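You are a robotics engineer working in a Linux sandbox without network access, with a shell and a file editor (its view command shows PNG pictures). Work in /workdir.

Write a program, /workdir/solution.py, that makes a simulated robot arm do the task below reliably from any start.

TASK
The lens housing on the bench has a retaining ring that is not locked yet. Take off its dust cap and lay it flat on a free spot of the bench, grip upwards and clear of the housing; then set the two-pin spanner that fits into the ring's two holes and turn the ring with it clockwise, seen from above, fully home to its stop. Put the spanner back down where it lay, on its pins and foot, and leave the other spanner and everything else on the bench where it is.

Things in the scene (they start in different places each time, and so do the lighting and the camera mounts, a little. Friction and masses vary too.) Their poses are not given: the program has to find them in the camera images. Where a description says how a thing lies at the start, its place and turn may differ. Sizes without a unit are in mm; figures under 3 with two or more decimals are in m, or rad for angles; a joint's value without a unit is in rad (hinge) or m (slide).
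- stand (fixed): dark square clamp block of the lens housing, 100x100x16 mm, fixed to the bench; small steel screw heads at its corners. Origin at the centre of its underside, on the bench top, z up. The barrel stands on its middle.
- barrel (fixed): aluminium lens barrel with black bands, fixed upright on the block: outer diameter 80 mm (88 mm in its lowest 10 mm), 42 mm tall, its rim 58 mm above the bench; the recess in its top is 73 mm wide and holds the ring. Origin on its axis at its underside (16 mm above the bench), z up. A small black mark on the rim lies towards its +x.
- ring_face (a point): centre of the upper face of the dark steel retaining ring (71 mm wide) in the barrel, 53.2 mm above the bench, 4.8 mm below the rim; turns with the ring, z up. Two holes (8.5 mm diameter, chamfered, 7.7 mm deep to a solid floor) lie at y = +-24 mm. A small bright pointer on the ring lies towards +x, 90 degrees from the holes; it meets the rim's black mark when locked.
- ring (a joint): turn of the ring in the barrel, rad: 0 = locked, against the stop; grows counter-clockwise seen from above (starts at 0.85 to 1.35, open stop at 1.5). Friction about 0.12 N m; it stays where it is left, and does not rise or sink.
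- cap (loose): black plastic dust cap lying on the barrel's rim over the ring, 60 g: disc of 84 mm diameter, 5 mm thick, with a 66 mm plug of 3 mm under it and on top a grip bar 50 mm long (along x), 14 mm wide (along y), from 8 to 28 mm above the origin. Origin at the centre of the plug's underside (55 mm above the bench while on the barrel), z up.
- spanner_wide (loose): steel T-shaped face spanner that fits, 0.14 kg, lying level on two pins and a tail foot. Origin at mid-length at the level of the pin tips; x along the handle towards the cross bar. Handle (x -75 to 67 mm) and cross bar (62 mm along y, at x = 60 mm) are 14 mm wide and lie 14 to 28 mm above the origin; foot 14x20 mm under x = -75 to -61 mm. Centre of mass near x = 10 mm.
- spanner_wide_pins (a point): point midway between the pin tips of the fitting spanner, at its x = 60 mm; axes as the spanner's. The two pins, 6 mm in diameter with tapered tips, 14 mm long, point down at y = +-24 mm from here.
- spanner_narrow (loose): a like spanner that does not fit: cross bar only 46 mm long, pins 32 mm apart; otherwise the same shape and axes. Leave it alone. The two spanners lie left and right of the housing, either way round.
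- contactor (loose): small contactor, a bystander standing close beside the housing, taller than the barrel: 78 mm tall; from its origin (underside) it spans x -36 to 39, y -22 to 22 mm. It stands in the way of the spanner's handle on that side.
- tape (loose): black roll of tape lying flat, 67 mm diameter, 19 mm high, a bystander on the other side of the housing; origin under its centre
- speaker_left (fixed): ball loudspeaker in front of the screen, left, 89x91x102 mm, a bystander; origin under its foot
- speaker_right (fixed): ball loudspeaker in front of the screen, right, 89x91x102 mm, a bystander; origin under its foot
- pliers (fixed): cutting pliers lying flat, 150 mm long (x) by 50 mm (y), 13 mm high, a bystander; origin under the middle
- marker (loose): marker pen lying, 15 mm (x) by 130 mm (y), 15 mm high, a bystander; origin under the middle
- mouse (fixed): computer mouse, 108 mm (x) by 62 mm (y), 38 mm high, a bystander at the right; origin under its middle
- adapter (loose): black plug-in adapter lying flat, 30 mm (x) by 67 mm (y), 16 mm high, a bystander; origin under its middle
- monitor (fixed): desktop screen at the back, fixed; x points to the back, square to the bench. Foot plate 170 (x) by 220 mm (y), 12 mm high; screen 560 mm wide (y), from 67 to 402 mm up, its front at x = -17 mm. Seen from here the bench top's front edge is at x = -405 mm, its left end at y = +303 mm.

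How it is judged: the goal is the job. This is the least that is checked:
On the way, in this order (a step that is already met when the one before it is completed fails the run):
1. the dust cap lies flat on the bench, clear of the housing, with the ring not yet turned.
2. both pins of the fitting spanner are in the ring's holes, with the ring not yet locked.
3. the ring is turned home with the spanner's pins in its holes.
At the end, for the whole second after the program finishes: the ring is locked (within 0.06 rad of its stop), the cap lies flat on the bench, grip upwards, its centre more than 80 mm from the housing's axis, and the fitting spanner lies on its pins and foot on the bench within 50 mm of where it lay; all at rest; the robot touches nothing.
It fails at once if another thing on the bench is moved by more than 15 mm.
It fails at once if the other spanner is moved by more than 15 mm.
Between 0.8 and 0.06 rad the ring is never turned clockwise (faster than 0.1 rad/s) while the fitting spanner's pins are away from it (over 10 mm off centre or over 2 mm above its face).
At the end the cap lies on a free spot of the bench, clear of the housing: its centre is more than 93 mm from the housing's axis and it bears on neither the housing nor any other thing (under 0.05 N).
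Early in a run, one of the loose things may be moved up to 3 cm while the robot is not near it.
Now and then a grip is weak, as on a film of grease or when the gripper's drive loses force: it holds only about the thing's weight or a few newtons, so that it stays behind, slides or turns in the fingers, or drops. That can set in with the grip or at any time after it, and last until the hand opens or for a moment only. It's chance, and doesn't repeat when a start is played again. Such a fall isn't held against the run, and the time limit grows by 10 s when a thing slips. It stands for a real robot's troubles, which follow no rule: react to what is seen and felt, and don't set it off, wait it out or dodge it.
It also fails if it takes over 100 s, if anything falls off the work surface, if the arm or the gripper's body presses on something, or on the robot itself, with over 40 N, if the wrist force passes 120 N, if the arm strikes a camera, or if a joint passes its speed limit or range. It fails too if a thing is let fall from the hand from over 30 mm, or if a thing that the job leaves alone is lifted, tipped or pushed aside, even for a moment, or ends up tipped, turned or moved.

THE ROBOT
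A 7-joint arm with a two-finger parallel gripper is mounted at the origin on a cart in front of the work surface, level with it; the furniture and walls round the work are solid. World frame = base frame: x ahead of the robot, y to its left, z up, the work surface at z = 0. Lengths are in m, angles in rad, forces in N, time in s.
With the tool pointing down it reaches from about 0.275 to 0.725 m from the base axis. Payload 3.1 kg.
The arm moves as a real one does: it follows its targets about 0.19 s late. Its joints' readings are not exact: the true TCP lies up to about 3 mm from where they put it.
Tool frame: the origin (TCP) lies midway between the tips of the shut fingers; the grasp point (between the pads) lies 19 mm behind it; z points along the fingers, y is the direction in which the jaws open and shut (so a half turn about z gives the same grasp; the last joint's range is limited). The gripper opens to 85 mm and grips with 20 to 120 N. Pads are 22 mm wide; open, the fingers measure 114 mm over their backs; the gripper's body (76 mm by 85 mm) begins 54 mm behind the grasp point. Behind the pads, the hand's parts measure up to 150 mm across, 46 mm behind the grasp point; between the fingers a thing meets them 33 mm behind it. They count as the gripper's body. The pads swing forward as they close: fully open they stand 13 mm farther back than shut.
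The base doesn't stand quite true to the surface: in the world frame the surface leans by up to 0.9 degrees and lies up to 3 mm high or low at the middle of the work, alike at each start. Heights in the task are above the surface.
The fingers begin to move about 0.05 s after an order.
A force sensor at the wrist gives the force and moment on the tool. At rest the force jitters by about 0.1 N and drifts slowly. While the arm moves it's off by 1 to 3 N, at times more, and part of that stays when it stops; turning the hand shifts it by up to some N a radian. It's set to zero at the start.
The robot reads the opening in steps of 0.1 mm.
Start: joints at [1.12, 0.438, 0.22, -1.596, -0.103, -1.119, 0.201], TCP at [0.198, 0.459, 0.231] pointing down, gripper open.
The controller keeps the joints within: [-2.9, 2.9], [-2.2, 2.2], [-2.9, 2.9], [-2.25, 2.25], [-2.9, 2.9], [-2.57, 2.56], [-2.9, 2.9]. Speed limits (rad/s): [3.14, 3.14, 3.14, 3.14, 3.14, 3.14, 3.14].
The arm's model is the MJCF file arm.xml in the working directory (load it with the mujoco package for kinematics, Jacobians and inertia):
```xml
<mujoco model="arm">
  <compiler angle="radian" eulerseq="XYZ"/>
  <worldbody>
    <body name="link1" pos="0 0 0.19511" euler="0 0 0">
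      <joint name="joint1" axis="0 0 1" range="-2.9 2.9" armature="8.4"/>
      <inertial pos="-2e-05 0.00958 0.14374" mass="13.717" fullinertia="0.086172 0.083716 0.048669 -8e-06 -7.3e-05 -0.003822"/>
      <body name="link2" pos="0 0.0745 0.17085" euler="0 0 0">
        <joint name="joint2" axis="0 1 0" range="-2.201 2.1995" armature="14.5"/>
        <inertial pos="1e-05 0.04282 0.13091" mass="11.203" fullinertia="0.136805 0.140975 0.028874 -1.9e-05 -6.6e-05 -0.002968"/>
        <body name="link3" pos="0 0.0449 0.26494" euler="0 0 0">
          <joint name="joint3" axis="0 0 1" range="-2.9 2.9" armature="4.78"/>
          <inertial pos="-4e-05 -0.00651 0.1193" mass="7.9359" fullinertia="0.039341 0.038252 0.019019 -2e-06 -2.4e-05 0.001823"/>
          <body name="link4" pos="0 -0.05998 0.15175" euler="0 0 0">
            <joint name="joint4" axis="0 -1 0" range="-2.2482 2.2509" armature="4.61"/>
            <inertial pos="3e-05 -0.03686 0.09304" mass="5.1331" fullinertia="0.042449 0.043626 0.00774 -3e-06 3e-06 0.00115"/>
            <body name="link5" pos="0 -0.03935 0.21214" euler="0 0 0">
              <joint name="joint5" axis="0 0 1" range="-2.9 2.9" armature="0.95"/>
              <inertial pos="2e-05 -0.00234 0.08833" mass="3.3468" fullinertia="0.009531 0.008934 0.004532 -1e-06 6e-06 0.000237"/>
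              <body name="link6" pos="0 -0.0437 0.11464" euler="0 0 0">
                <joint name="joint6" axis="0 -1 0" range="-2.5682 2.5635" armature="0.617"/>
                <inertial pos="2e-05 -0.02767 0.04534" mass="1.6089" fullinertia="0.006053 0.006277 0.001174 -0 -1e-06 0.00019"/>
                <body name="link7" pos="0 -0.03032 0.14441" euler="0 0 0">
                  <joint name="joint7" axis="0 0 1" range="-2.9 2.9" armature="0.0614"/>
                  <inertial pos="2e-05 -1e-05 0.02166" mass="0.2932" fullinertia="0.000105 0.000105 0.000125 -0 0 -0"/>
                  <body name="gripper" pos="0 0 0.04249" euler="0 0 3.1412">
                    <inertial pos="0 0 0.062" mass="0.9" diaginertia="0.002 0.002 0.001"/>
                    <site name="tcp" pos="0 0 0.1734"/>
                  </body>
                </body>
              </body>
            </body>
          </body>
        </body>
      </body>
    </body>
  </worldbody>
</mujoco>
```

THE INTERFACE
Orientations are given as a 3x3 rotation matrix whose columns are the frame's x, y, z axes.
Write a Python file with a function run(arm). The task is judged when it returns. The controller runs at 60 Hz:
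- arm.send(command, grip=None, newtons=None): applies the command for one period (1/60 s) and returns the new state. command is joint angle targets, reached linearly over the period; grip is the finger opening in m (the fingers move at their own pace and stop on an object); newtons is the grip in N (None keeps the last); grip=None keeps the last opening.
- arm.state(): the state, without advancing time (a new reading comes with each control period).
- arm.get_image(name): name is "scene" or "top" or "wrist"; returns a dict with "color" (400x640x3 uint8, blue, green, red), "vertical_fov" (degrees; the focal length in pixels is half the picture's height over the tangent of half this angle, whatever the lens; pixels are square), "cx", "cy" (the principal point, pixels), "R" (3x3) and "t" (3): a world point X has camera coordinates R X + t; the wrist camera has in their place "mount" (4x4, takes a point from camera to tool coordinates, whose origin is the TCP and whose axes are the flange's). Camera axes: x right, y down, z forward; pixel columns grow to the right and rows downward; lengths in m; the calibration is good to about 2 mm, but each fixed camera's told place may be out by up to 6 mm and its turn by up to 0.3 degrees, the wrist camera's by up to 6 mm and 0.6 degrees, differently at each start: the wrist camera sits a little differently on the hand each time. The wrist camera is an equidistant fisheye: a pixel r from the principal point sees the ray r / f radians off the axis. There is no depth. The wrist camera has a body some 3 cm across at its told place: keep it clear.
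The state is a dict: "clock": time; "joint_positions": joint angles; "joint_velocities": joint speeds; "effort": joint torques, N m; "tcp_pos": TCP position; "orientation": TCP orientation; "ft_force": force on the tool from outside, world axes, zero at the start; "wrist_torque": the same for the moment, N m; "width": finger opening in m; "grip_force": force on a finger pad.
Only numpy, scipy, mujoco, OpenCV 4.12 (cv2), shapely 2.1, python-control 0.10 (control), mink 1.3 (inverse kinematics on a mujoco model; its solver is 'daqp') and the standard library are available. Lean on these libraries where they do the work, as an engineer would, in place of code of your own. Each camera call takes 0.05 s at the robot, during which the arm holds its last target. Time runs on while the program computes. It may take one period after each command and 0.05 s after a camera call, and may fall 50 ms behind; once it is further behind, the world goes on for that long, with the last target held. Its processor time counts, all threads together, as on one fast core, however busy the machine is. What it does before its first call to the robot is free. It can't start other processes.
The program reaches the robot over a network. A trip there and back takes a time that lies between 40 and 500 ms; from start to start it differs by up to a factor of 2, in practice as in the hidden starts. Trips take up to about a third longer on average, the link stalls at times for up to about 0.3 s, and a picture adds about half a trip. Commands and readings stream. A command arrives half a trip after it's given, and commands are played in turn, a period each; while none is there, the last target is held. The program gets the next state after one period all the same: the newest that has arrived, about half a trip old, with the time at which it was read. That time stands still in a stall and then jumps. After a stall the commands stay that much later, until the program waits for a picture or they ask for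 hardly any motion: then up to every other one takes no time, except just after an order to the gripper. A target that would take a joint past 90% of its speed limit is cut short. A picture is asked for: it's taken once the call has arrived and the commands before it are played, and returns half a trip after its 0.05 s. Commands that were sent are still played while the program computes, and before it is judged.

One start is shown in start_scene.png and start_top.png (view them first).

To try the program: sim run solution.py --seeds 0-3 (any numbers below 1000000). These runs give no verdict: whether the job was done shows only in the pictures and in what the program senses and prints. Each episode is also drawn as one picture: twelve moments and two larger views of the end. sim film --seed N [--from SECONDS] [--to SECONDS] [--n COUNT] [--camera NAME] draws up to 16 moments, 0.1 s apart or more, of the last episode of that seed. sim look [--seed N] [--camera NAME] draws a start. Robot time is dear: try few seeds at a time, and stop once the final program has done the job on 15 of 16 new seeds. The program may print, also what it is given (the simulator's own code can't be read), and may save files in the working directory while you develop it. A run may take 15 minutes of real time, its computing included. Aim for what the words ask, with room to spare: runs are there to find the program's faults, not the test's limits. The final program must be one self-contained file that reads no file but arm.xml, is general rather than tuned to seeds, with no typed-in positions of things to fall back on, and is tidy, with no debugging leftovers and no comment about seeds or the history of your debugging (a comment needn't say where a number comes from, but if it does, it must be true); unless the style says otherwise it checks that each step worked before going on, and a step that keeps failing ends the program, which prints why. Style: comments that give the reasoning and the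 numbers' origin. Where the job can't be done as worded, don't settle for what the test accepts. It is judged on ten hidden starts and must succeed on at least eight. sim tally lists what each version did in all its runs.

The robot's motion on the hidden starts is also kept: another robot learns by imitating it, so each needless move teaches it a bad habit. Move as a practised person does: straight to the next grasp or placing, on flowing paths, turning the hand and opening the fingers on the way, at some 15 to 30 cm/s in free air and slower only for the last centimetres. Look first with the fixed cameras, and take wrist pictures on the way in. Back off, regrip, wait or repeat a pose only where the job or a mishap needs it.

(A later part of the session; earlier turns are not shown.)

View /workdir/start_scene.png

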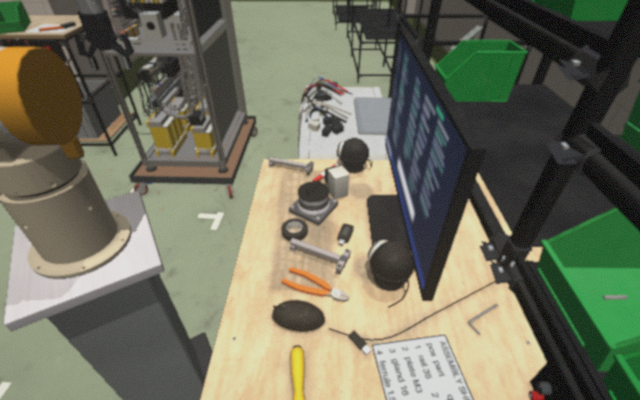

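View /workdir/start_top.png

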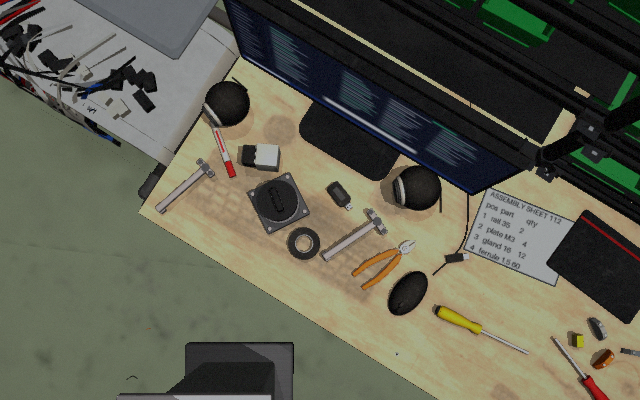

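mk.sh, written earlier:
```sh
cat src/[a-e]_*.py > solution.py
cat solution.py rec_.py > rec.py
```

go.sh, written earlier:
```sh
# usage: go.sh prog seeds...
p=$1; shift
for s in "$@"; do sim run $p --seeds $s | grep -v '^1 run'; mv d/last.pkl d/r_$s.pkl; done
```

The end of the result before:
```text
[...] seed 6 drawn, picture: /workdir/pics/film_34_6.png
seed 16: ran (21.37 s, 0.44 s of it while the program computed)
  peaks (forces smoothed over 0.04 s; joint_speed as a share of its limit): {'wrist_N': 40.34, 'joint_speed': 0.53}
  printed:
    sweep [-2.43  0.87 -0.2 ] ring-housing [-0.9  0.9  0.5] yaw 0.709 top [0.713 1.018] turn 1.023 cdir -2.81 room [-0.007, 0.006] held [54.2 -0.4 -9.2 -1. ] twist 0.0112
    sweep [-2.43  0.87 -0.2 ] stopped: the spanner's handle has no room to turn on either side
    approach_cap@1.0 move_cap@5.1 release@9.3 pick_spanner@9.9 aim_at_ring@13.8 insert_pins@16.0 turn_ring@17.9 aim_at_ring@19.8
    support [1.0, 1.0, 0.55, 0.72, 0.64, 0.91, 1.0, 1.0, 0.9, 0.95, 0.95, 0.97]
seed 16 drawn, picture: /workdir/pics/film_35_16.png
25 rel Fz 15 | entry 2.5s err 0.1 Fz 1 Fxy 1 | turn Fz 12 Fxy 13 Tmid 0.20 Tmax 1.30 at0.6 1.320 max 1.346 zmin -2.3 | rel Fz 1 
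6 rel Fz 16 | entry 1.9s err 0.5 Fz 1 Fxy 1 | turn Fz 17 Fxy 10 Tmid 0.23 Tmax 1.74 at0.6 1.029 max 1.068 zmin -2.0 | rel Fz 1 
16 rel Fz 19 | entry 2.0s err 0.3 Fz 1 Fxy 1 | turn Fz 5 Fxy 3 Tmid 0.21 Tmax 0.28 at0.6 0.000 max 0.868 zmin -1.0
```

```bash
cd /workdir && wc -l src/*.py && cat src/a_head.py src/b_vision.py
```

```bash
cd /workdir && cat src/c_bench.py src/d_robot.py
```

```bash
cd /workdir && cat src/e_job.py
```

```bash
cd /workdir && cat rec_.py go.sh mk.sh st.py pl.py t2.py; sim tally
```

```text
  102 src/a_head.py
  370 src/b_vision.py
  163 src/c_bench.py
  245 src/d_robot.py
  470 src/e_job.py
 1350 total
"""Lock the retaining ring of a lens housing with a two-pin spanner.

The top camera gives the layout of the bench to about a centimetre. Each grasp, and the entry of
the pins, is then aimed with a wrist picture taken on the way in, by fitting the part's outline
to the picture's edges. Touch tells when a thing is down and when the ring is at its stop.

Units are m, rad, N and s. A pose is (x, y, z, yaw, pitch, roll). The hand's pose is that of a
frame at the TCP with z pointing up the hand and x towards the wrist camera, so that a level
part and the hand that holds it differ only by a shift.
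"""
from typing import NamedTuple

import cv2
import mink
import mujoco
import numpy as np
from scipy import fft, ndimage
from scipy.optimize import least_squares
from scipy.signal.windows import tukey
from scipy.spatial.transform import Rotation

# Sizes from the task's description. Heights are above the bench.
STAND_HALF, STAND_TOP = 0.050, 0.016
RIM_OUTER, RIM_INNER, RIM_TOP = 0.040, 0.0365, 0.058
RING_FACE, HOLE_DEPTH, PIN_Y = 0.0532, 0.0077, 0.024
CAP_RADIUS, CAP_SEAT, CAP_DISC_TOP, CAP_TOP = 0.042, 0.055, 0.008, 0.028
BAR_HALF, BAR_BOTTOM, BAR_TOP = 0.007, 0.014, 0.028   # the spanner's handle and cross bar
CROSS_HALF, TAIL = 0.031, -0.135     # the spanner's origin is put between its pin tips here
LOW_TOP, CONTACTOR_TOP, SPEAKER_TOP = 0.040, 0.078, 0.102   # the low things end at the mouse's 38

# Details that the description leaves out, measured in wrist pictures.
SCREW_XY, SCREW_RADIUS, SCREW_TOP = 0.0415, 0.004, 0.017
HEAD_RADIUS, HUB_RADIUS, HEAD_TOP = 0.0048, 0.009, 0.0293   # dark discs on the cross bar
POINTER_R = 0.032
PAD_FRONT, PAD_BACK = 0.0086, -0.012   # a pad's edges along the hand's x, as the camera sees them
PAD_GAP = 0.001                      # its face is seen this far outside the opening that is read


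class Failure(Exception):
    """The job can't go on."""


class Mishap(Exception):
    """A step went wrong in a way that is worth another try."""


class Slip(Mishap):
    """The thing is still between the pads, but they have lost their force or it has shifted."""


class Bump(Mishap):
    """The hand or its load met something where nothing should be."""


# ---------------------------------------------------------------------------- geometry

def pose(x=0.0, y=0.0, z=0.0, yaw=0.0, pitch=0.0, roll=0.0):
    return np.array([x, y, z, yaw, pitch, roll])


def matrix(p):
    m = np.eye(4)
    m[:3, :3] = Rotation.from_euler("ZYX", p[3:]).as_matrix()
    m[:3, 3] = p[:3]
    return m


def as_pose(m):
    return np.r_[m[:3, 3], Rotation.from_matrix(m[:3, :3]).as_euler("ZYX")]


def compose(a, b):
    """Pose b, given in the frame of a. The yaw stays on a's branch, as the wrist must."""
    p = as_pose(matrix(a) @ matrix(b))
    p[3] = a[3] + wrap(p[3] - a[3])
    return p


def inverse(p):
    return as_pose(np.linalg.inv(matrix(p)))


def transform(m, points):
    return points @ m[:3, :3].T + m[:3, 3]


def wrap(angle, period=2 * np.pi):
    return (angle + period / 2) % period - period / 2


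def heading(angle):
    return np.stack([np.cos(angle), np.sin(angle), np.zeros_like(angle)], axis=-1)


def lattice(*axes):
    """All combinations of the given values, one per row."""
    return np.stack(np.meshgrid(*axes, indexing="ij"), axis=-1).reshape(-1, len(axes))


def span(half, step):
    return step * np.arange(-round(half / step), round(half / step) + 1)


# ---------------------------------------------------------------------------- pictures

class Grid:
    """A horizontal raster: rows run along y and columns along x."""

    def __init__(self, centre, half_x, half_y, step):
        self.step = step
        self.xs, self.ys = centre[0] + span(half_x, step), centre[1] + span(half_y, step)
        self.xy = np.stack(np.meshgrid(self.xs, self.ys), axis=-1)

    def at(self, z):
        return np.dstack([self.xy, np.full(self.xy.shape[:2], z)])

    def distance(self, point):
        return np.hypot(self.xs - point[0], self.ys[:, None] - point[1])

    def lookup(self, layer, points):
        index = [(points[..., 1] - self.ys[0]) / self.step, (points[..., 0] - self.xs[0]) / self.step]
        return ndimage.map_coordinates(layer, index, order=1, mode="nearest")

    def gap(self, mask):
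        """Distance from each cell to the nearest cell of the mask."""
        return self.step * cv2.distanceTransform((~mask).astype(np.uint8), cv2.DIST_L2, 5)


class View:
    """A picture and its camera. Two channels are kept, both logarithmic so that the level of the
    light drops out: brightness, and warmth = log(red / blue). Warmth is high on the wooden bench
    and low on metal, and shadows hardly change it."""

    def __init__(self, picture, to_camera, fisheye):
        self.to_camera, self.fisheye = to_camera, fisheye
        self.eye = np.linalg.inv(to_camera)[:3, 3]
        self.cx, self.cy = float(picture["cx"]), float(picture["cy"])
        self.focal = float(len(picture["color"]) / 2 / np.tan(np.radians(picture["vertical_fov"]) / 2))
        # The offset of 12 grey levels keeps the noise of black areas from growing in the logarithm.
        colour = cv2.GaussianBlur(picture["color"].astype(np.float32), (0, 0), 0.6) + 12
        blue, green, red = cv2.split(colour)
        self.channels = cv2.merge([cv2.log((blue + green + red) / 3), cv2.log(red / blue)])
        self.redness = cv2.log(red / green)      # tells the bench from the green floor

    def project(self, points):
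        return self.to_pixels(transform(self.to_camera, points))

    def to_pixels(self, in_camera):
        x, y, z = np.moveaxis(in_camera, -1, 0)
        if self.fisheye:
            radius = np.sqrt(x * x + y * y) + 1e-9
            scale = self.focal * np.arctan2(radius, z) / radius
        else:
            scale = self.focal / z
        return np.stack([self.cx + scale * x, self.cy + scale * y], axis=-1)

    def pixels(self, uv):
        """Both channels at a 2-D array of pixel positions."""
        return cv2.remap(self.channels, uv.astype(np.float32), None, cv2.INTER_LINEAR,
                         borderMode=cv2.BORDER_REPLICATE)

    def sample(self, points):
        """Brightness and warmth at a 2-D array of world points."""
        values = self.pixels(self.project(points))
        return values[..., 0], values[..., 1]

    def contains(self, uv):
        height, width = self.redness.shape
        return (uv[..., 0] > 1) & (uv[..., 0] < width - 2) & (uv[..., 1] > 1) & (uv[..., 1] < height - 2)


# How (brightness, warmth) change across an edge, going outwards from the part.
DARK_PART, BRIGHT_PART, METAL_ON_WOOD = (1.0, 0.0), (-1.0, 0.0), (0.0, 1.0)


class Outline(NamedTuple):
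    """Points on a part's visible edges, in its own frame."""
    points: np.ndarray
    along: np.ndarray
    outward: np.ndarray
    contrast: np.ndarray

    def __add__(self, other):
        return Outline(*(np.vstack(pair) for pair in zip(self, other)))


def circle(centre, radius, contrast, count):
    outward = heading(np.arange(count) * 2 * np.pi / count)
    return Outline(np.array(centre) + radius * outward, np.cross([0, 0, 1], outward), outward,
                   np.tile(contrast, (count, 1)))


def line(start, end, outward, contrast, count):
    along = np.subtract(end, start) / np.linalg.norm(np.subtract(end, start))
    return Outline(np.linspace(start, end, count), *(np.tile(v, (count, 1)) for v in (along, outward, contrast)))


def best_fit(view, outline, guess, offsets, width):
    """Of the poses guess + (dx, dy, dz, dyaw), the one whose outline lies on the most contrast,
    taken `width` either side of it. Capping the contrast makes many fair edges beat a few strong."""
    local = np.stack([outline.points + width * outline.outward, outline.points - width * outline.outward])
    turns, which = np.unique(offsets[:, 3], return_inverse=True)
    turned = np.array([transform(view.to_camera @ matrix(guess + pose(yaw=t)), local) for t in turns], np.float32)
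    shifts = np.float32(offsets[:, :3] @ view.to_camera[:3, :3].T)
    contrast, scores = np.float32(outline.contrast), []
    for batch in np.array_split(np.arange(len(offsets)), len(offsets) // 64 + 1):   # small enough to stay in cache
        uv = view.to_pixels(turned[which[batch]] + shifts[batch, None, None])
        values = view.pixels(uv.reshape(len(batch), -1, 2)).reshape(uv.shape)
        rise = (values[:, 0] - values[:, 1]) * contrast
        scores.append(np.clip(rise[..., 0] + rise[..., 1], -0.25, 0.25).sum(axis=1))
    return guess + pose(*offsets[np.argmax(np.concatenate(scores))])


def fit_edges(view, outline, guess, spread, reaches=(4, 2.5, 1.5)):
    """Move the outline onto the picture's edges; `spread` is how far each of the six coordinates
    may plausibly be off (0 fixes it). Returns the pose and which points found their edge."""
    spread = np.array(spread)
    free = spread > 0
    shift = np.zeros(free.sum())

    def placed(u):
        p = guess.copy()
        p[free] += u * spread[free]
        return p

    for reach in reaches:
        m = matrix(placed(shift))
        uv = view.project(transform(m, outline.points))
        tangent = view.project(transform(m, outline.points + 1e-4 * outline.along)) - uv
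        outward = view.project(transform(m, outline.points + 1e-4 * outline.outward)) - uv
        normal = tangent[:, ::-1] * [1, -1]
        normal *= (np.sign(np.sum(normal * outward, axis=1)) / np.linalg.norm(normal, axis=1))[:, None]
        steps = span(reach + 1, 0.125)
        values = view.pixels(uv[:, None] + normal[:, None] * steps[:, None])
        profile = np.sum(values * outline.contrast[:, None], axis=-1)
        # The edge is found on the linear scale: the logarithm would pull it towards the dark side.
        sign = outline.contrast.sum(axis=1, keepdims=True)
        linear = sign * np.exp(sign * profile)
        peak = 8 + np.argmax(ndimage.gaussian_filter1d(linear, 5, axis=1, order=1)[:, 8:-8], axis=1)
        rows = np.arange(len(uv))
        found = profile[rows, peak + 8] - profile[rows, peak - 8] > 0.04
        found &= (np.abs(steps[peak]) < reach) & view.contains(uv)
        edge = uv + normal * steps[peak, None]

        def misses(u):
            return np.sum((view.project(transform(matrix(placed(u)), outline.points)) - edge) * normal, axis=1)

        shift = least_squares(lambda u: np.r_[misses(u)[found], 0.4 * u], shift, loss="soft_l1",
                              f_scale=0.3, ftol=1e-4, max_nfev=15).x
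    return placed(shift), found & (np.abs(misses(shift)) < 0.8)


def match(layer, grid, shape, half, yaws):
    """Slide a shape, turned to each yaw, over a layer. shape(x, y, grow) says which points lie in it.
    The score is the layer's mean inside less its mean in a band 4 to 10 mm outside.
    Returns the best score and its yaw for every cell."""
    fine = 2                         # subsamples a cell, so that thin shapes aren't ragged
    size = 2 * int(half / grid.step + 1) + 1
    axis = (np.arange(size * fine) - (size * fine - 1) / 2) * grid.step / fine
    x, y = np.meshgrid(axis.astype(np.float32), axis.astype(np.float32))
    padded = [fft.next_fast_len(n + size, real=True) for n in layer.shape]
    spectrum = fft.rfft2(np.pad(layer, size // 2, mode="edge"), padded)
    scores = []
    for yaw in yaws:
        c, s = np.float32([np.cos(yaw), np.sin(yaw)])
        u, v = c * x + s * y, c * y - s * x
        inside, band = shape(u, v, 0.0), shape(u, v, 0.010) & ~shape(u, v, 0.004)
        kernel = (inside / inside.sum() - band / band.sum()).astype(np.float32) * fine ** 2
        kernel = cv2.resize(kernel, (size, size), interpolation=cv2.INTER_AREA)
        score = fft.irfft2(spectrum * fft.rfft2(kernel, padded).conj(), padded)
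        scores.append(score[:layer.shape[0], :layer.shape[1]])
    return np.max(scores, axis=0), np.asarray(yaws)[np.argmax(scores, axis=0)]


def peak_of(score):
    return np.unravel_index(np.argmax(score), score.shape)


class Surfaces:
    """A picture laid on a raster at height z: how grey and how dark each cell looks beside the
    bench's wood (0 to 1), and which cells are bare wood. Wood is the only large warm surface,
    so the warmest fifth of the cells gives its colour."""

    def __init__(self, view, grid, z):
        uv = view.project(grid.at(z)).astype(np.float32)
        self.shown = view.contains(uv)
        brightness, warmth = cv2.split(view.pixels(uv))
        redness = cv2.remap(view.redness, uv, None, cv2.INTER_LINEAR)
        self.warmth = warmth - np.percentile(warmth[self.shown], 80)
        wood = self.shown & (np.abs(self.warmth) < 0.04)
        brightness, redness = brightness - np.median(brightness[wood]), redness - np.median(redness[wood])
        self.grey = np.float32(np.clip((-self.warmth - 0.04) / 0.2, 0, 1) * self.shown)
        self.dark = np.float32(np.clip((-brightness - 0.45) / 0.3, 0, 1) * self.shown)
        # Overexposed wood loses its redness too, hence the bound on brightness. Deep shadows count
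        # as things, since black plastic with a sheen looks just like them.
        floor = (redness < -0.11) & (brightness < 0)
        thing = (self.grey > 0.7) | (self.dark > 0.3) | (self.warmth > 0.25) | floor | ~self.shown
        self.bare = ~ndimage.binary_opening(thing, np.ones((3, 3)))   # specks are the wood's grain


# ---------------------------------------------------------------------------- the parts

def calibrate_mount(picture, opening):
    """The wrist camera's true mount, from where the open pads appear. The told mount may be 6 mm
    out, more than the pins' play; the pads (22 mm wide, tips 13 mm back when open) are a target
    at the very distance where accuracy counts."""
    told = picture["mount"]
    view = View(picture, np.linalg.inv(told), fisheye=True)
    pads = None
    for side in (-1, 1):
        y, tip = side * (opening / 2 + PAD_GAP), -0.013
        face = (line((PAD_FRONT - 0.002, y, tip), (PAD_BACK + 0.002, y, tip), (0, -side, 0), DARK_PART, 14)
                + line((PAD_BACK, y, tip - 0.003), (PAD_BACK, y, tip - 0.020), (0, -side, 0), DARK_PART, 12)
                + line((PAD_FRONT, y + side * 0.001, tip), (PAD_FRONT, y + side * 0.005, tip), (1, 0, 0), DARK_PART, 8))
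        pads = face if pads is None else pads + face
    # With its origin at the camera, the outline's pose is just the error of the mount.
    pads = pads._replace(points=pads.points - told[:3, 3])
    offsets = lattice(span(0.009, 0.0006), span(0.009, 0.0006), span(0.006, 0.003), [0.0])
    start = best_fit(view, pads, pose(*told[:3, 3]), offsets, 0.0008)
    seen, found = fit_edges(view, pads, start, (0.004, 0.004, 0.004, 0.006, 0, 0))
    if found.mean() < 0.5:
        raise Failure("the wrist camera doesn't show the finger pads where they should be")
    return matrix(pose(*told[:3, 3])) @ np.linalg.inv(matrix(seen)) @ told


def stand_outline():
    """The stand's screws and sides, about an origin on the bench."""
    outline = None
    for k in range(4):
        out, along = heading(k * np.pi / 2), heading((k + 1) * np.pi / 2)
        middle = STAND_HALF * out + [0, 0, STAND_TOP]
        part = (circle(SCREW_XY * (out + along) + [0, 0, SCREW_TOP], SCREW_RADIUS, BRIGHT_PART, 14)
                + line(middle - 0.045 * along, middle + 0.045 * along, out, METAL_ON_WOOD, 10))
        outline = part if outline is None else outline + part
    return outline


def spanner_outline(with_handle=True):
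    """The dark hub (points 0 to 19) and pin heads (20 to 59) on the cross bar, then the handle."""
    outline = circle((0, 0, HEAD_TOP), HUB_RADIUS, DARK_PART, 20)
    for side in (-1, 1):
        outline += circle((0, side * PIN_Y, HEAD_TOP), HEAD_RADIUS, DARK_PART, 20)
    level = BAR_TOP - 0.003          # the handle's upper edges are rounded
    if with_handle:
        for side in (-1, 1):
            outline += line((-0.015, side * BAR_HALF, level), (TAIL + 0.018, side * BAR_HALF, level),
                            (0, side, 0), METAL_ON_WOOD, 16)
        outline += line((TAIL, -0.004, level), (TAIL, 0.004, level), (-1, 0, 0), METAL_ON_WOOD, 6)
    return outline


def spanner_shape(x, y, grow):
    """Either spanner's plan, about its middle: the band leaves out the cross bar's ends."""
    x = x - 0.060
    handle = (np.abs(y) < BAR_HALF + grow) & (x > TAIL - grow) & (x < 0)
    return handle | ((np.abs(x) < BAR_HALF + grow) & (np.abs(y) < 0.025))


def find_spanners(view, grid, z, yaws, count):
    """The best `count` T-shapes of steel whose top is at height z, as (score, pose)."""
    seen = Surfaces(view, grid, z)
    score, yaw = match(seen.grey * (1 - 0.7 * seen.dark), grid, spanner_shape, 0.087, yaws)
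    found = []
    for _ in range(count):
        cell = peak_of(score)
        found.append((score[cell], compose(pose(*grid.xy[cell], z - BAR_TOP, yaw[cell]), pose(x=0.060))))
        score[grid.distance(grid.xy[cell]) < 0.08] = -1
    return found


def fit_spanner(view, guess, lying_flat):
    """A rough pose of the wide spanner made exact in a wrist picture, or None if it isn't there.
    The narrow one can't pass: its pin heads lie 8 mm off the model's."""
    heads, whole = spanner_outline(with_handle=False), spanner_outline()
    if lying_flat:
        offsets = lattice(span(0.006, 0.001), span(0.006, 0.001), span(0.004, 0.004), span(0.06, 0.03))
        starts = [best_fit(view, whole, guess, offsets, 0.0015)]
        spread = (0.003, 0.003, 0.004, 0.05, 0, 0)
    else:
        # The cross bar is placed first, anywhere along its line of sight; then the handle is swung
        # about it. Leaning on the barrel, the highest thing it could come down on, it pitches 0.5.
        sight = (guess[:3] + [0, 0, HEAD_TOP] - view.eye) / (guess[2] + HEAD_TOP - view.eye[2])
        offsets = lattice(span(0.021, 0.0015), span(0.012, 0.0015), np.arange(0, 0.07, 0.01) - guess[2],
                          span(0.12, 0.06))
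        offsets[:, :2] += offsets[:, 2:3] * sight[:2]
        bar = compose(best_fit(view, heads, guess, offsets, 0.002), pose(z=HEAD_TOP))
        offsets = lattice(span(0.001, 0.001), span(0.001, 0.001), [0.0], span(0.1, 0.0125))
        starts = [best_fit(view, whole, compose(bar + pose(pitch=pitch), pose(z=-HEAD_TOP)), offsets, 0.0015)
                  for pitch in span(0.6, 0.15)]
        spread = (0.004, 0.004, 0.008, 0.05, 0.1, 0.05)
    spanner, found = max((fit_edges(view, whole, start, spread) for start in starts), key=lambda fit: fit[1].mean())
    return spanner if found[20:60].mean() > 0.45 and found.mean() > 0.5 else None


def spanner_in_hand(view, expected):
    """The held spanner's pose in a view referred to the hand, or None if it is far from expected."""
    heads = spanner_outline(with_handle=False)
    offsets = lattice(span(0.004, 0.001), span(0.003, 0.001), span(0.004, 0.002), [0.0])
    start = best_fit(view, heads, expected, offsets, 0.001)
    held, found = fit_edges(view, heads, start, (0.003, 0.003, 0.004, 0.02, 0, 0))
    return held if found.mean() > 0.5 else None


def cross_bar_evidence(view, spanner):
    """Positive for the wide spanner: its dark pin heads lie at 24 mm from the middle, the narrow
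    one's at 16, and only its cross bar reaches beyond 23 mm. Also returns the refined pose."""
    offsets = lattice(span(0.006, 0.001), span(0.004, 0.001), [0.0], span(0.06, 0.02))
    spanner = best_fit(view, spanner_outline(), spanner, offsets, 0.002)

    def at(y):
        points = lattice(span(0.002, 0.002), [-y, y], [BAR_TOP])
        return np.mean(view.sample(transform(matrix(spanner), points)[None]), axis=(1, 2))

    return at(0.016)[0] - at(PIN_Y)[0] + at(0.016)[1] - at(0.027)[1], spanner


def cap_outline():
    return circle((0, 0, CAP_DISC_TOP - 0.001), CAP_RADIUS, DARK_PART, 72)


def cap_bar_scores(view, cap, yaws):
    """How well the cap's grip bar shows at each yaw. It is black on black, and its sides may be
    lighter or darker, so the picture is averaged along the bar (which beats the noise) and
    any step across it counts. Both sides must show one: a shadow's edge has no twin."""
    across = span(0.012, 0.0005)
    strip = lattice(across, span(0.021, 0.001), [CAP_TOP - 0.002])[:, [1, 0, 2]]
    points = np.array([transform(matrix(pose(*cap[:3], yaw)), strip) for yaw in yaws])
    profile = view.sample(points)[0].reshape(len(yaws), len(across), -1).mean(axis=2)
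    energy = ndimage.gaussian_filter1d(profile, 1.5, axis=1, order=1) ** 2
    score = np.sqrt(energy[:, across > 0.004].sum(axis=1) * energy[:, across < -0.004].sum(axis=1))
    return score / np.median(score)


RING_ANGLES = np.radians(np.arange(0, 360, 0.5))


def around(view, centre, radius, z, along=0.0, out=0.0):
    """Brightness all round the housing's axis, optionally a little along the circle or out from it."""
    points = (radius + out) * heading(RING_ANGLES) + along * heading(RING_ANGLES + np.pi / 2)
    return view.sample((centre[:3] + points + [0, 0, z])[None])[0][0]


def find_ring(view, housing):
    """The housing's pose made exact on its bright rim, with the yaw of the ring's pointer; or None."""
    rim = (circle((0, 0, RIM_TOP), RIM_OUTER, BRIGHT_PART, 60)
           + circle((0, 0, RIM_TOP), RIM_INNER, DARK_PART, 60))
    offsets = lattice(span(0.005, 0.001), span(0.005, 0.001), span(0.004, 0.002), [0.0])
    start = best_fit(view, rim, pose(*housing[:3]), offsets, 0.0012)
    centre, on_rim = fit_edges(view, rim, start, (0.003, 0.003, 0.003, 0, 0, 0), (2.5, 1.5))

    # The holes' floors are bright, and seen through the mouth they seem to lie at half depth. The
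    # ring has bright streaks too, so a hole must outshine even the brighter half of its surround.
    hole_z = RING_FACE - HOLE_DEPTH / 2
    inside, outside = ([around(view, centre, PIN_Y, hole_z, r * np.cos(a), r * np.sin(a))
                        for a in (np.arange(8) + 0.5) * np.pi / 4] for r in (0.002, 0.0055))
    hole = np.clip(np.mean(inside, axis=0) - np.sort(outside, axis=0)[-4:].mean(axis=0), -0.3, 0.5)
    before, on, after = (around(view, centre, POINTER_R, RING_FACE, d) for d in (-0.005, 0, 0.005))
    pointer = ndimage.uniform_filter1d(np.clip(on - np.maximum(before, after), -0.3, 0.5), 9, mode="wrap")
    quarter = len(RING_ANGLES) // 4
    yaw = RING_ANGLES[np.argmax(np.roll(hole, quarter) + np.roll(hole, -quarter) + pointer)]
    holes = circle((0, PIN_Y, hole_z), 0.0037, BRIGHT_PART, 16) + circle((0, -PIN_Y, hole_z), 0.0037, BRIGHT_PART, 16)
    ring, on_holes = fit_edges(view, holes, centre + pose(yaw=yaw), (0.0005, 0.0005, 0, 0.03, 0, 0), (2.5, 1.5))
    return pose(*centre[:3], ring[3]) if min(on_rim.mean(), on_holes.mean()) > 0.4 else None


def turn_to_stop(view, ring):
    """The angle from the pointer to the black mark on the rim, or None if the mark doesn't show."""
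    before, on, after = (around(view, ring, (RIM_OUTER + RIM_INNER) / 2, RIM_TOP, d) for d in (-0.0025, 0, 0.0025))
    turn = wrap(ring[3] - RING_ANGLES)
    mark = np.where((turn > -0.1) & (turn < 1.55), np.minimum(before, after) - on, 0)   # the travel is 0 to 1.5
    return turn[np.argmax(mark)] if mark.max() > 0.12 else None
```

```text

# ---------------------------------------------------------------------------- the bench

def fixed_view(picture, shift=(0, 0, 0)):
    """`shift` moves the camera from its told place."""
    to_camera = np.eye(4)
    to_camera[:3, :3], to_camera[:3, 3] = picture["R"], picture["t"]
    return View(picture, to_camera @ matrix(-pose(*shift)), fisheye=False)


def square_shape(x, y, grow):
    return np.maximum(np.abs(x), np.abs(y)) < STAND_HALF + grow


def opened(mask, radius, grid):
    """The parts of a mask into which a disc of this radius fits."""
    return grid.gap(grid.gap(~mask) > radius) <= radius


class Bench:
    """What the top camera shows: where the parts are, what is bare wood, and how high things stand."""

    def __init__(self, picture):
        self.view = fixed_view(picture)
        self.shift = np.zeros(3)     # true place less the place in the top picture
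        # The rasters cover the arm's reach on the side where the top camera looks.
        self.grid = grid = Grid((0.45, -0.2), 0.38, 0.52, 0.002)
        coarse = Grid((0.45, -0.2), 0.38, 0.52, 0.004)
        self.housing = self.find_housing(coarse)
        self.spanners = self.rank_spanners(coarse)
        self.bare = Surfaces(self.view, grid, 0.01).bare
        self.maybe_moved = np.zeros_like(self.bare)

        seen = Surfaces(self.view, grid, 0.05)
        from_housing = grid.distance(self.housing)
        contactor = self.find_contactor(seen, from_housing)
        self.contactor = grid.xy[contactor].mean(axis=0)
        # Black and broader than the mouse (62 mm): the speakers, and the screen and its foot.
        black = ndimage.binary_closing(seen.dark > 0.5, iterations=3) & (from_housing > 0.07)
        speakers = opened(black, 0.034, grid)
        self.gap_to_contactor, self.gap_to_speakers = grid.gap(contactor), grid.gap(speakers)
        # Things are grown by 12 mm for the arm's lag and the picture's error; the contactor, being
        # loose, by the 30 mm that it may yet be moved.
        self.heights = np.max([LOW_TOP * (grid.gap(~self.bare) < 0.012),
                               RIM_TOP * (from_housing < RIM_OUTER + 0.012),
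                               CONTACTOR_TOP * (self.gap_to_contactor < 0.035),
                               SPEAKER_TOP * (self.gap_to_speakers < 0.012)], axis=0)

    def find_housing(self, grid):
        """Dark squares of the stand's size are the candidates; the four bright screws decide."""
        seen = Surfaces(self.view, grid, STAND_TOP)
        score, yaw = match(np.maximum(seen.grey, seen.dark), grid, square_shape, 0.085, np.arange(0, np.pi / 2, 0.13))
        offsets = lattice(span(0.008, 0.001), span(0.008, 0.001), [0.0], span(0.09, 0.03))
        fits = []
        for _ in range(6):
            cell = peak_of(score)
            start = best_fit(self.view, stand_outline(), pose(*grid.xy[cell], 0, yaw[cell]), offsets, 0.0025)
            housing, found = fit_edges(self.view, stand_outline(), start, (0.003, 0.003, 0, 0.05, 0, 0), (1.5,))
            fits.append((found.mean(), housing))
            if found.mean() > 0.85:
                break
            score[grid.distance(grid.xy[cell]) < 0.05] = -1
        support, housing = max(fits, key=lambda fit: fit[0])
        if support < 0.6:
            raise Failure("the lens housing doesn't show in the top picture")
        return housing

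    def rank_spanners(self, grid):
        """Both spanners' poses, the wide one first."""
        found = find_spanners(self.view, grid, BAR_TOP, np.arange(-np.pi, np.pi, 0.1), 2)
        rated = [cross_bar_evidence(self.view, spanner) for score, spanner in found if score > 0.5]
        if not rated:
            raise Failure("no spanner shows in the top picture")
        return [spanner for _, spanner in sorted(rated, key=lambda pair: -pair[0])]

    def find_contactor(self, seen, from_housing):
        """The cells of the one broad, light grey thing near the housing."""
        grid = self.grid
        # The floor is grey too, so only the bench counts: the hull of the largest stretch of wood.
        labels, _ = ndimage.label(self.bare)
        wood = labels == 1 + np.argmax(np.bincount(labels.ravel())[1:])
        on_bench = cv2.fillConvexPoly(np.zeros_like(seen.grey), cv2.convexHull(cv2.findNonZero(np.uint8(wood))), 1)
        light = cv2.GaussianBlur(seen.grey * (1 - seen.dark) * on_bench, (0, 0), 0.010 / grid.step)
        cell = peak_of(light * (from_housing > 0.07) * (from_housing < 0.17))
        near = (grid.distance(grid.xy[cell]) < 0.058) & (from_housing > 0.06)
        cells = opened(near & (np.maximum(seen.grey, seen.dark) > 0.5), 0.010, grid)
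        if not cells.any():
            raise Failure("the contactor doesn't show beside the housing")
        return cells

    def anchor(self, housing):
        """Shift the whole layout onto the housing as the wrist camera has measured it."""
        shift = housing[:3] - self.housing[:3]
        self.shift, self.housing = self.shift + shift, housing
        self.spanners = [spanner + pose(*shift) for spanner in self.spanners]
        self.contactor = self.contactor + shift[:2]
        self.grid = Grid(self.grid.xy.mean(axis=(0, 1)) + shift[:2], 0.38, 0.52, self.grid.step)

    def update(self, view, hides):
        """Note where a later picture shows a thing on what was bare wood. A thing is moved by 30 mm
        at most, so changes farther than that from any thing are the arm or its shadow."""
        seen = Surfaces(view, self.grid, 0.01)
        visible = seen.shown & ~hides(view, self.grid.at(0.01))
        self.maybe_moved |= visible & ~seen.bare & (self.grid.gap(~self.bare) < 0.032)

    def add_low_thing(self, centre, radius):
        self.heights = np.maximum(self.heights, LOW_TOP * (self.grid.distance(centre) < radius + 0.012))

    def height(self, points):
        return self.housing[2] + self.grid.lookup(self.heights, points)

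    def cap_margin(self, things):
        """For each cell, the room round the cap if it lay there; negative where it may not lie.
        The task asks for 93 mm from the housing's axis."""
        return np.minimum(self.grid.gap(things) - CAP_RADIUS, self.grid.distance(self.housing) - 0.093)

    def free_spot(self, start):
        """Where to lay the cap: with room round it, and on the way from `start` to the spanner."""
        grid = self.grid
        reach = grid.distance(np.zeros(2))
        # The hand is 150 mm across at the height of the tall things.
        allowed = (reach > 0.32) & (reach < 0.66) & (np.minimum(self.gap_to_contactor, self.gap_to_speakers) > 0.080)
        way = grid.distance(start) + 0.5 * grid.distance(self.spanners[0])
        for things in (~self.bare | self.maybe_moved, ~self.bare):
            margin = self.cap_margin(things)
            # Room up to 30 mm, the most that a thing may be moved, is worth eight times as much way.
            worth = np.where(allowed & (margin > 0.008), 8 * np.minimum(margin, 0.030) - way, -np.inf)
            if np.isfinite(worth.max()):
                return pose(*grid.xy[peak_of(worth)], self.housing[2])
        raise Failure("there is no free spot on the bench for the cap")

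    def handle_room(self, first_yaw, turn, doubt):
        """The least gap between the spanner's handle and a tall thing while it turns the ring, if the
        contactor stands up to `doubt` from where it was seen."""
        yaws = np.linspace(first_yaw, first_yaw - turn, 30)
        points = self.housing[:3] + np.linspace(TAIL, -RIM_OUTER, 12)[:, None, None] * heading(yaws)
        return min(self.grid.lookup(self.gap_to_contactor, points).min() - doubt,
                   self.grid.lookup(self.gap_to_speakers, points).min()) - BAR_HALF


def find_cap(view, hides, near, bench):
    """The cap in a wrist picture, at any height from the bench to the barrel, or None. It is the
    only thing that is black all over a disc of its size, apart from the speakers and the screen."""
    level = bench.housing[2]
    grid = Grid(near, 0.16, 0.16, 0.002)
    black = ndimage.binary_closing(Surfaces(view, grid, level + CAP_DISC_TOP).dark > 0.5, iterations=2)
    room = grid.gap(~black | hides(view, grid.at(level + CAP_DISC_TOP)))
    fits = []
    for _ in range(4):
        cell = peak_of(room)
        if room[cell] < 0.030:
            break
        guess = pose(*grid.xy[cell], level)
        room[grid.distance(guess) < 0.05] = 0
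        sight = (guess[:3] - view.eye) / (level - view.eye[2])
        offsets = lattice(span(0.021, 0.0015), span(0.021, 0.0015), np.arange(0, 0.068, 0.005), [0.0])
        offsets[:, :2] += offsets[:, 2:3] * sight[:2]
        cap, found = fit_edges(view, cap_outline(), best_fit(view, cap_outline(), guess, offsets, 0.0015),
                               (0.003, 0.003, 0.006, 0, 0, 0))
        if found.mean() > 0.35 and bench.grid.lookup(bench.gap_to_speakers, cap[None, :3])[0] > 0.01:
            fits.append((found.mean(), cap))
    return max(fits, key=lambda fit: fit[0])[1] if fits else None


# ---------------------------------------------------------------------------- the robot

PERIOD = 1 / 60
TOOL_IN_HAND = np.diag([1.0, -1.0, -1.0, 1.0])
LEAD = 0.09          # the arm lags like two such time constants (fitted to its moves); this cancels one
LEVER = 0.19         # a radian counts as this much way, which keeps the joints under 2 rad/s
CLEARANCE = 0.010    # over whatever the hand or its load passes
WRIST_LIMIT = 2.84   # of the last joint's 2.9
MOST_SWING = 1.3     # of joint 3, which swings the elbow aside; more gains the hand little yaw

# The hand's lowest points, in its own frame: fingertips, knuckles (150 mm across) and camera.
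HAND_POINTS = np.vstack([lattice([-0.011, 0.011], span(0.036, 0.012), [0.0]),
                         lattice([-0.02, 0.02], span(0.075, 0.025), [0.060]),
                         lattice([0.055, 0.095], [-0.035, 0.005], [0.120])])


def stroke(duration):
    """Progress from 0 to 1, one value a period: half a second of smooth speeding up, a steady run,
    and as long to slow down."""
    speed = tukey(max(round(duration / PERIOD), 3) + 2, min(1.0, 1.0 / duration))[1:-1]
    return np.cumsum(speed) / speed.sum()


def stroke_time(distance):
    """Gives a top speed of 0.25 to 0.3 m/s to all but the shortest strokes."""
    return 0.35 + distance / 0.25


def delayed(progress, delay, length):
    return np.r_[np.zeros(delay), progress, np.full(length, progress[-1])][:length]


def with_creep(path, coordinate, distance, speed):
    """Let one coordinate of a path run on slowly downwards, setting in 0.3 s before the path would stop."""
    ramp = np.minimum(np.arange(1, distance / speed / PERIOD + 20) * PERIOD / 0.2, 1)
    creep = np.minimum(np.cumsum(ramp) * speed * PERIOD, distance)
    creep = creep[:np.argmax(creep) + 1]
    delay = max(len(path) - 18, 0)
    length = max(delay + len(creep), len(path))
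    path = path[np.minimum(np.arange(length), len(path) - 1)]
    path[:, coordinate] -= delayed(creep, delay, length)
    return path


def plan(start, goal, points, height, slowness):
    """A flowing path that keeps `points` (in the hand's frame) above `height`: three strokes, up,
    across and down, which overlap in time as far as the things underneath allow.
    Its rows, like start and goal, are a hand pose followed by the elbow's swing."""
    across = goal - start
    across[2] = 0
    stations = np.linspace(0, 1, 61)
    placed = np.array([transform(matrix((start + s * across)[:6]), points) for s in stations])
    needed = start[2] + np.max(height(placed) + CLEARANCE - placed[..., 2], axis=1)
    length = max(np.linalg.norm(across[:2]), LEVER * np.abs(across[3:]).max(), 1e-6)
    top = max(start[2], goal[2])
    if length > 0.004 and needed.max() > top:
        top = needed.max() + 0.010             # the extra lets the corners be rounded, not stopped in
    sideways = stroke(slowness * stroke_time(length))
    up = stroke(stroke_time(top - start[2]))

    def heights_and_progress(wait, descend_at):
        # With time to spare the descent is drawn out to the end of the way: a slope, not a step.
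        down = stroke(max(slowness * stroke_time(top - goal[2]), (wait + len(sideways) - descend_at) * PERIOD))
        count = max(len(up), wait + len(sideways), descend_at + len(down) if top > goal[2] else 0)
        z = start[2] + (top - start[2]) * delayed(up, 0, count) - (top - goal[2]) * delayed(down, descend_at, count)
        return z, delayed(sideways, wait, count)

    def clear(z, s):
        # Within 2 mm of either end the hand is meant to be down among the things.
        under_way = (s * length > 0.002) & ((1 - s) * length > 0.002)
        return np.all(z[under_way] >= np.interp(s[under_way], stations, needed) - 1e-4)

    # A hand that starts among the things rises for 0.15 s first: the heavy joints that lift it are
    # the last to break away, and the plug or the pins must be out before it moves sideways.
    least_wait = 9 if needed[0] > start[2] else 0
    late = len(up) + len(sideways) + 2
    wait = next(w for w in range(least_wait, len(up) + 2, 2) if clear(*heights_and_progress(w, late)))
    descend_at = next(d for d in range(0, late + 2, 2) if clear(*heights_and_progress(wait, d)))
    z, s = heights_and_progress(wait, descend_at)
    path = start + np.outer(s, across)
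    path[:, 2] = z
    return path


class Robot:
    """Streams hand poses to the arm, and watches the grip and the wrist force as it goes."""

    def __init__(self, arm):
        self.arm = arm
        self.model = model = mujoco.MjModel.from_xml_path("arm.xml")
        model.jnt_range[3, 1] = -0.1           # the elbow never goes through straight
        self.data = mujoco.MjData(model)
        self.configuration, self.trial = mink.Configuration(model), mink.Configuration(model)
        self.hand_task = mink.FrameTask("tcp", "site", position_cost=1.0, orientation_cost=0.5)
        self.elbow_task = mink.PostureTask(model, cost=0.02 * np.eye(7)[2])
        self.limits = [mink.ConfigurationLimit(model, min_distance_from_limits=0.01)]
        self.joint_error = np.zeros(7)         # true angles less the readings
        self.state = arm.state()
        self.configuration.update(self.state["joint_positions"])
        self.target = as_pose(self.hand_matrix(self.state["joint_positions"]))
        self.swing = self.state["joint_positions"][2]
        self.velocity = np.zeros(7)            # of target and swing, per period
        self.mount = None
        self.opening, self.newtons, self.least_newtons = None, None, 0
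        self.holding = False
        self.weak_readings = 0

    # ------------------------------------------------------------------ kinematics

    def hand_matrix(self, joints):
        self.data.qpos[:] = joints + self.joint_error
        mujoco.mj_kinematics(self.model, self.data)
        tool = np.eye(4)
        tool[:3, :3], tool[:3, 3] = self.data.site("tcp").xmat.reshape(3, 3), self.data.site("tcp").xpos
        return tool @ TOOL_IN_HAND

    def measured(self):
        hand = as_pose(self.hand_matrix(self.state["joint_positions"]))
        hand[3] = self.target[3] + wrap(hand[3] - self.target[3])
        return hand

    def correct_yaw(self, error):
        """The hand's yaw is `error` less than was thought: book it to the last joint, without moving.
        Returns the matrix that corrects what the wrist camera has just seen."""
        before = matrix(self.target)
        change = error * np.eye(7)[6]
        self.joint_error += change
        self.configuration.update(self.configuration.q + change)
        self.target = self.target - pose(yaw=error)
        return matrix(self.target) @ np.linalg.inv(before)

    def solve(self, configuration, hand, swing, limits):
        """One Newton step of the inverse kinematics; returns the change of the joints."""
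        self.hand_task.set_target(mink.SE3.from_matrix(matrix(hand) @ TOOL_IN_HAND))
        self.elbow_task.set_target(np.full(7, swing))
        change = mink.solve_ik(configuration, [self.hand_task, self.elbow_task], 1.0, "daqp",
                               damping=1e-7, limits=limits)
        configuration.integrate_inplace(change, 1.0)
        return change

    def swing_for(self, hand):
        """The least swing of the elbow with which the last joint reaches this yaw, or None.
        That joint is at mid-range when the hand's x points away from the base."""
        outwards = np.arctan2(hand[1], hand[0])
        if abs(hand[3] - outwards) < 2.5:
            return 0.0
        self.trial.update(np.array([outwards, 0.8, 0, -1.5, 0, -0.8, outwards - hand[3]]))
        for swing in np.sign(hand[3] - outwards) * np.arange(0, MOST_SWING + 0.01, 0.1):
            for _ in range(2 if swing else 5):
                self.solve(self.trial, hand, swing, limits=[])
            if abs(self.trial.q[6]) < WRIST_LIMIT and abs(self.trial.q[3]) < 2.2:
                return swing
        return None

    # ------------------------------------------------------------------ motion

    def force(self):
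        return self.state["ft_force"]

    def step(self, target, lead=LEAD):
        """One period. A seventh number after the pose is the elbow's swing."""
        target, swing = target[:6], target[6] if len(target) > 6 else self.swing
        change = self.solve(self.configuration, target, swing, self.limits)
        if np.linalg.norm(self.hand_task.compute_error(self.configuration)[:3]) > 0.005:
            raise Failure("the hand's path is out of the arm's reach")
        self.velocity = np.r_[target - self.target, swing - self.swing]
        self.target, self.swing = target, swing
        command = self.configuration.q + lead / PERIOD * change - self.joint_error
        self.state = self.arm.send(command, grip=self.opening, newtons=self.newtons)
        weak = self.holding and self.state["grip_force"] < self.least_newtons
        self.weak_readings = self.weak_readings + 1 if weak else 0

    def follow(self, path, until=None, force_limit=20.0, mind_weak=False):
        """Play a path. Returns True if until(index) ended it. In free air, with the hand turned, the
        sensor errs by up to 10 N; 20 N more than at the start (a fresh grasp presses) is a bump."""
        force_limit += np.linalg.norm(self.force())
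        for index, target in enumerate(path):
            self.step(target)
            if until is not None and until(index):
                return True
            push = np.linalg.norm(self.force())
            if push > force_limit:
                self.relieve()
                raise Bump(f"an unexpected force of {push:.0f} N")
            if self.holding and self.state["width"] < 0.008:      # both grips are 14 mm wide
                self.holding = False
                self.brake()
                raise Mishap("the fingers have closed on nothing: the thing slipped out")
            if mind_weak and self.weak_readings > 2:
                self.brake()
                raise Slip("the grip has lost its force")
        return False

    def wait(self, seconds):
        for _ in range(round(seconds / PERIOD)):
            self.step(self.target)

    def brake(self):
        velocity = self.velocity
        for share in np.linspace(1, 0, 12):
            self.step(np.r_[self.target, self.swing] + share * velocity)

    def glide(self, goal, seconds):
        start = self.target
        for s in stroke(seconds):
            self.step(start + s * (goal - start))

    def relieve(self):
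        """The target has run ahead into something: bring it back to 2 mm short of where the hand is."""
        self.glide(self.measured() + pose(*0.002 * self.force() / np.linalg.norm(self.force())), 0.25)
        self.wait(0.6)                         # until the readings, which come late, show the relief

    # ------------------------------------------------------------------ cameras

    def picture(self, name):
        """A picture, and the hand's matrix when it was taken."""
        asked = self.state["clock"]
        picture = self.arm.get_image(name)
        self.state = self.arm.state()
        # Of the one and a half trips that the call adds to the clock, the last half comes after the
        # exposure. The joints are taken back by that much, for the arm may still be settling.
        age = min((self.state["clock"] - asked) / 3, 0.15)
        return picture, self.hand_matrix(self.state["joint_positions"] - age * self.state["joint_velocities"])

    def look(self, settle):
        """Two views of one wrist picture: referred to the world, and to the hand."""
        self.wait(settle)
        picture, hand = self.picture("wrist")
        from_hand = np.linalg.inv(TOOL_IN_HAND @ self.mount)
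        return View(picture, from_hand @ np.linalg.inv(hand), True), View(picture, from_hand, True)

    def hides(self, view, points):
        """Which points the robot covers in a picture just taken: for the wrist camera all below the
        fingertips, for a fixed one the links, taken as 0.1 m in radius."""
        hand = self.hand_matrix(self.state["joint_positions"])
        if view.fisheye:
            return view.project(points)[..., 1] > view.project(transform(hand, np.array([0.015, 0, 0])))[1]
        joints = np.vstack([self.data.xpos[1:], hand[:3, 3]])
        mask = np.zeros(view.redness.shape, np.uint8)
        for a, b in zip(joints, joints[1:]):
            width = 0.2 * view.focal / np.linalg.norm((a + b) / 2 - view.eye)
            cv2.line(mask, *view.project(np.array([a, b])).astype(int).tolist(), 1, int(width))
        return cv2.remap(mask, view.project(points).astype(np.float32), None, cv2.INTER_NEAREST) > 0
```

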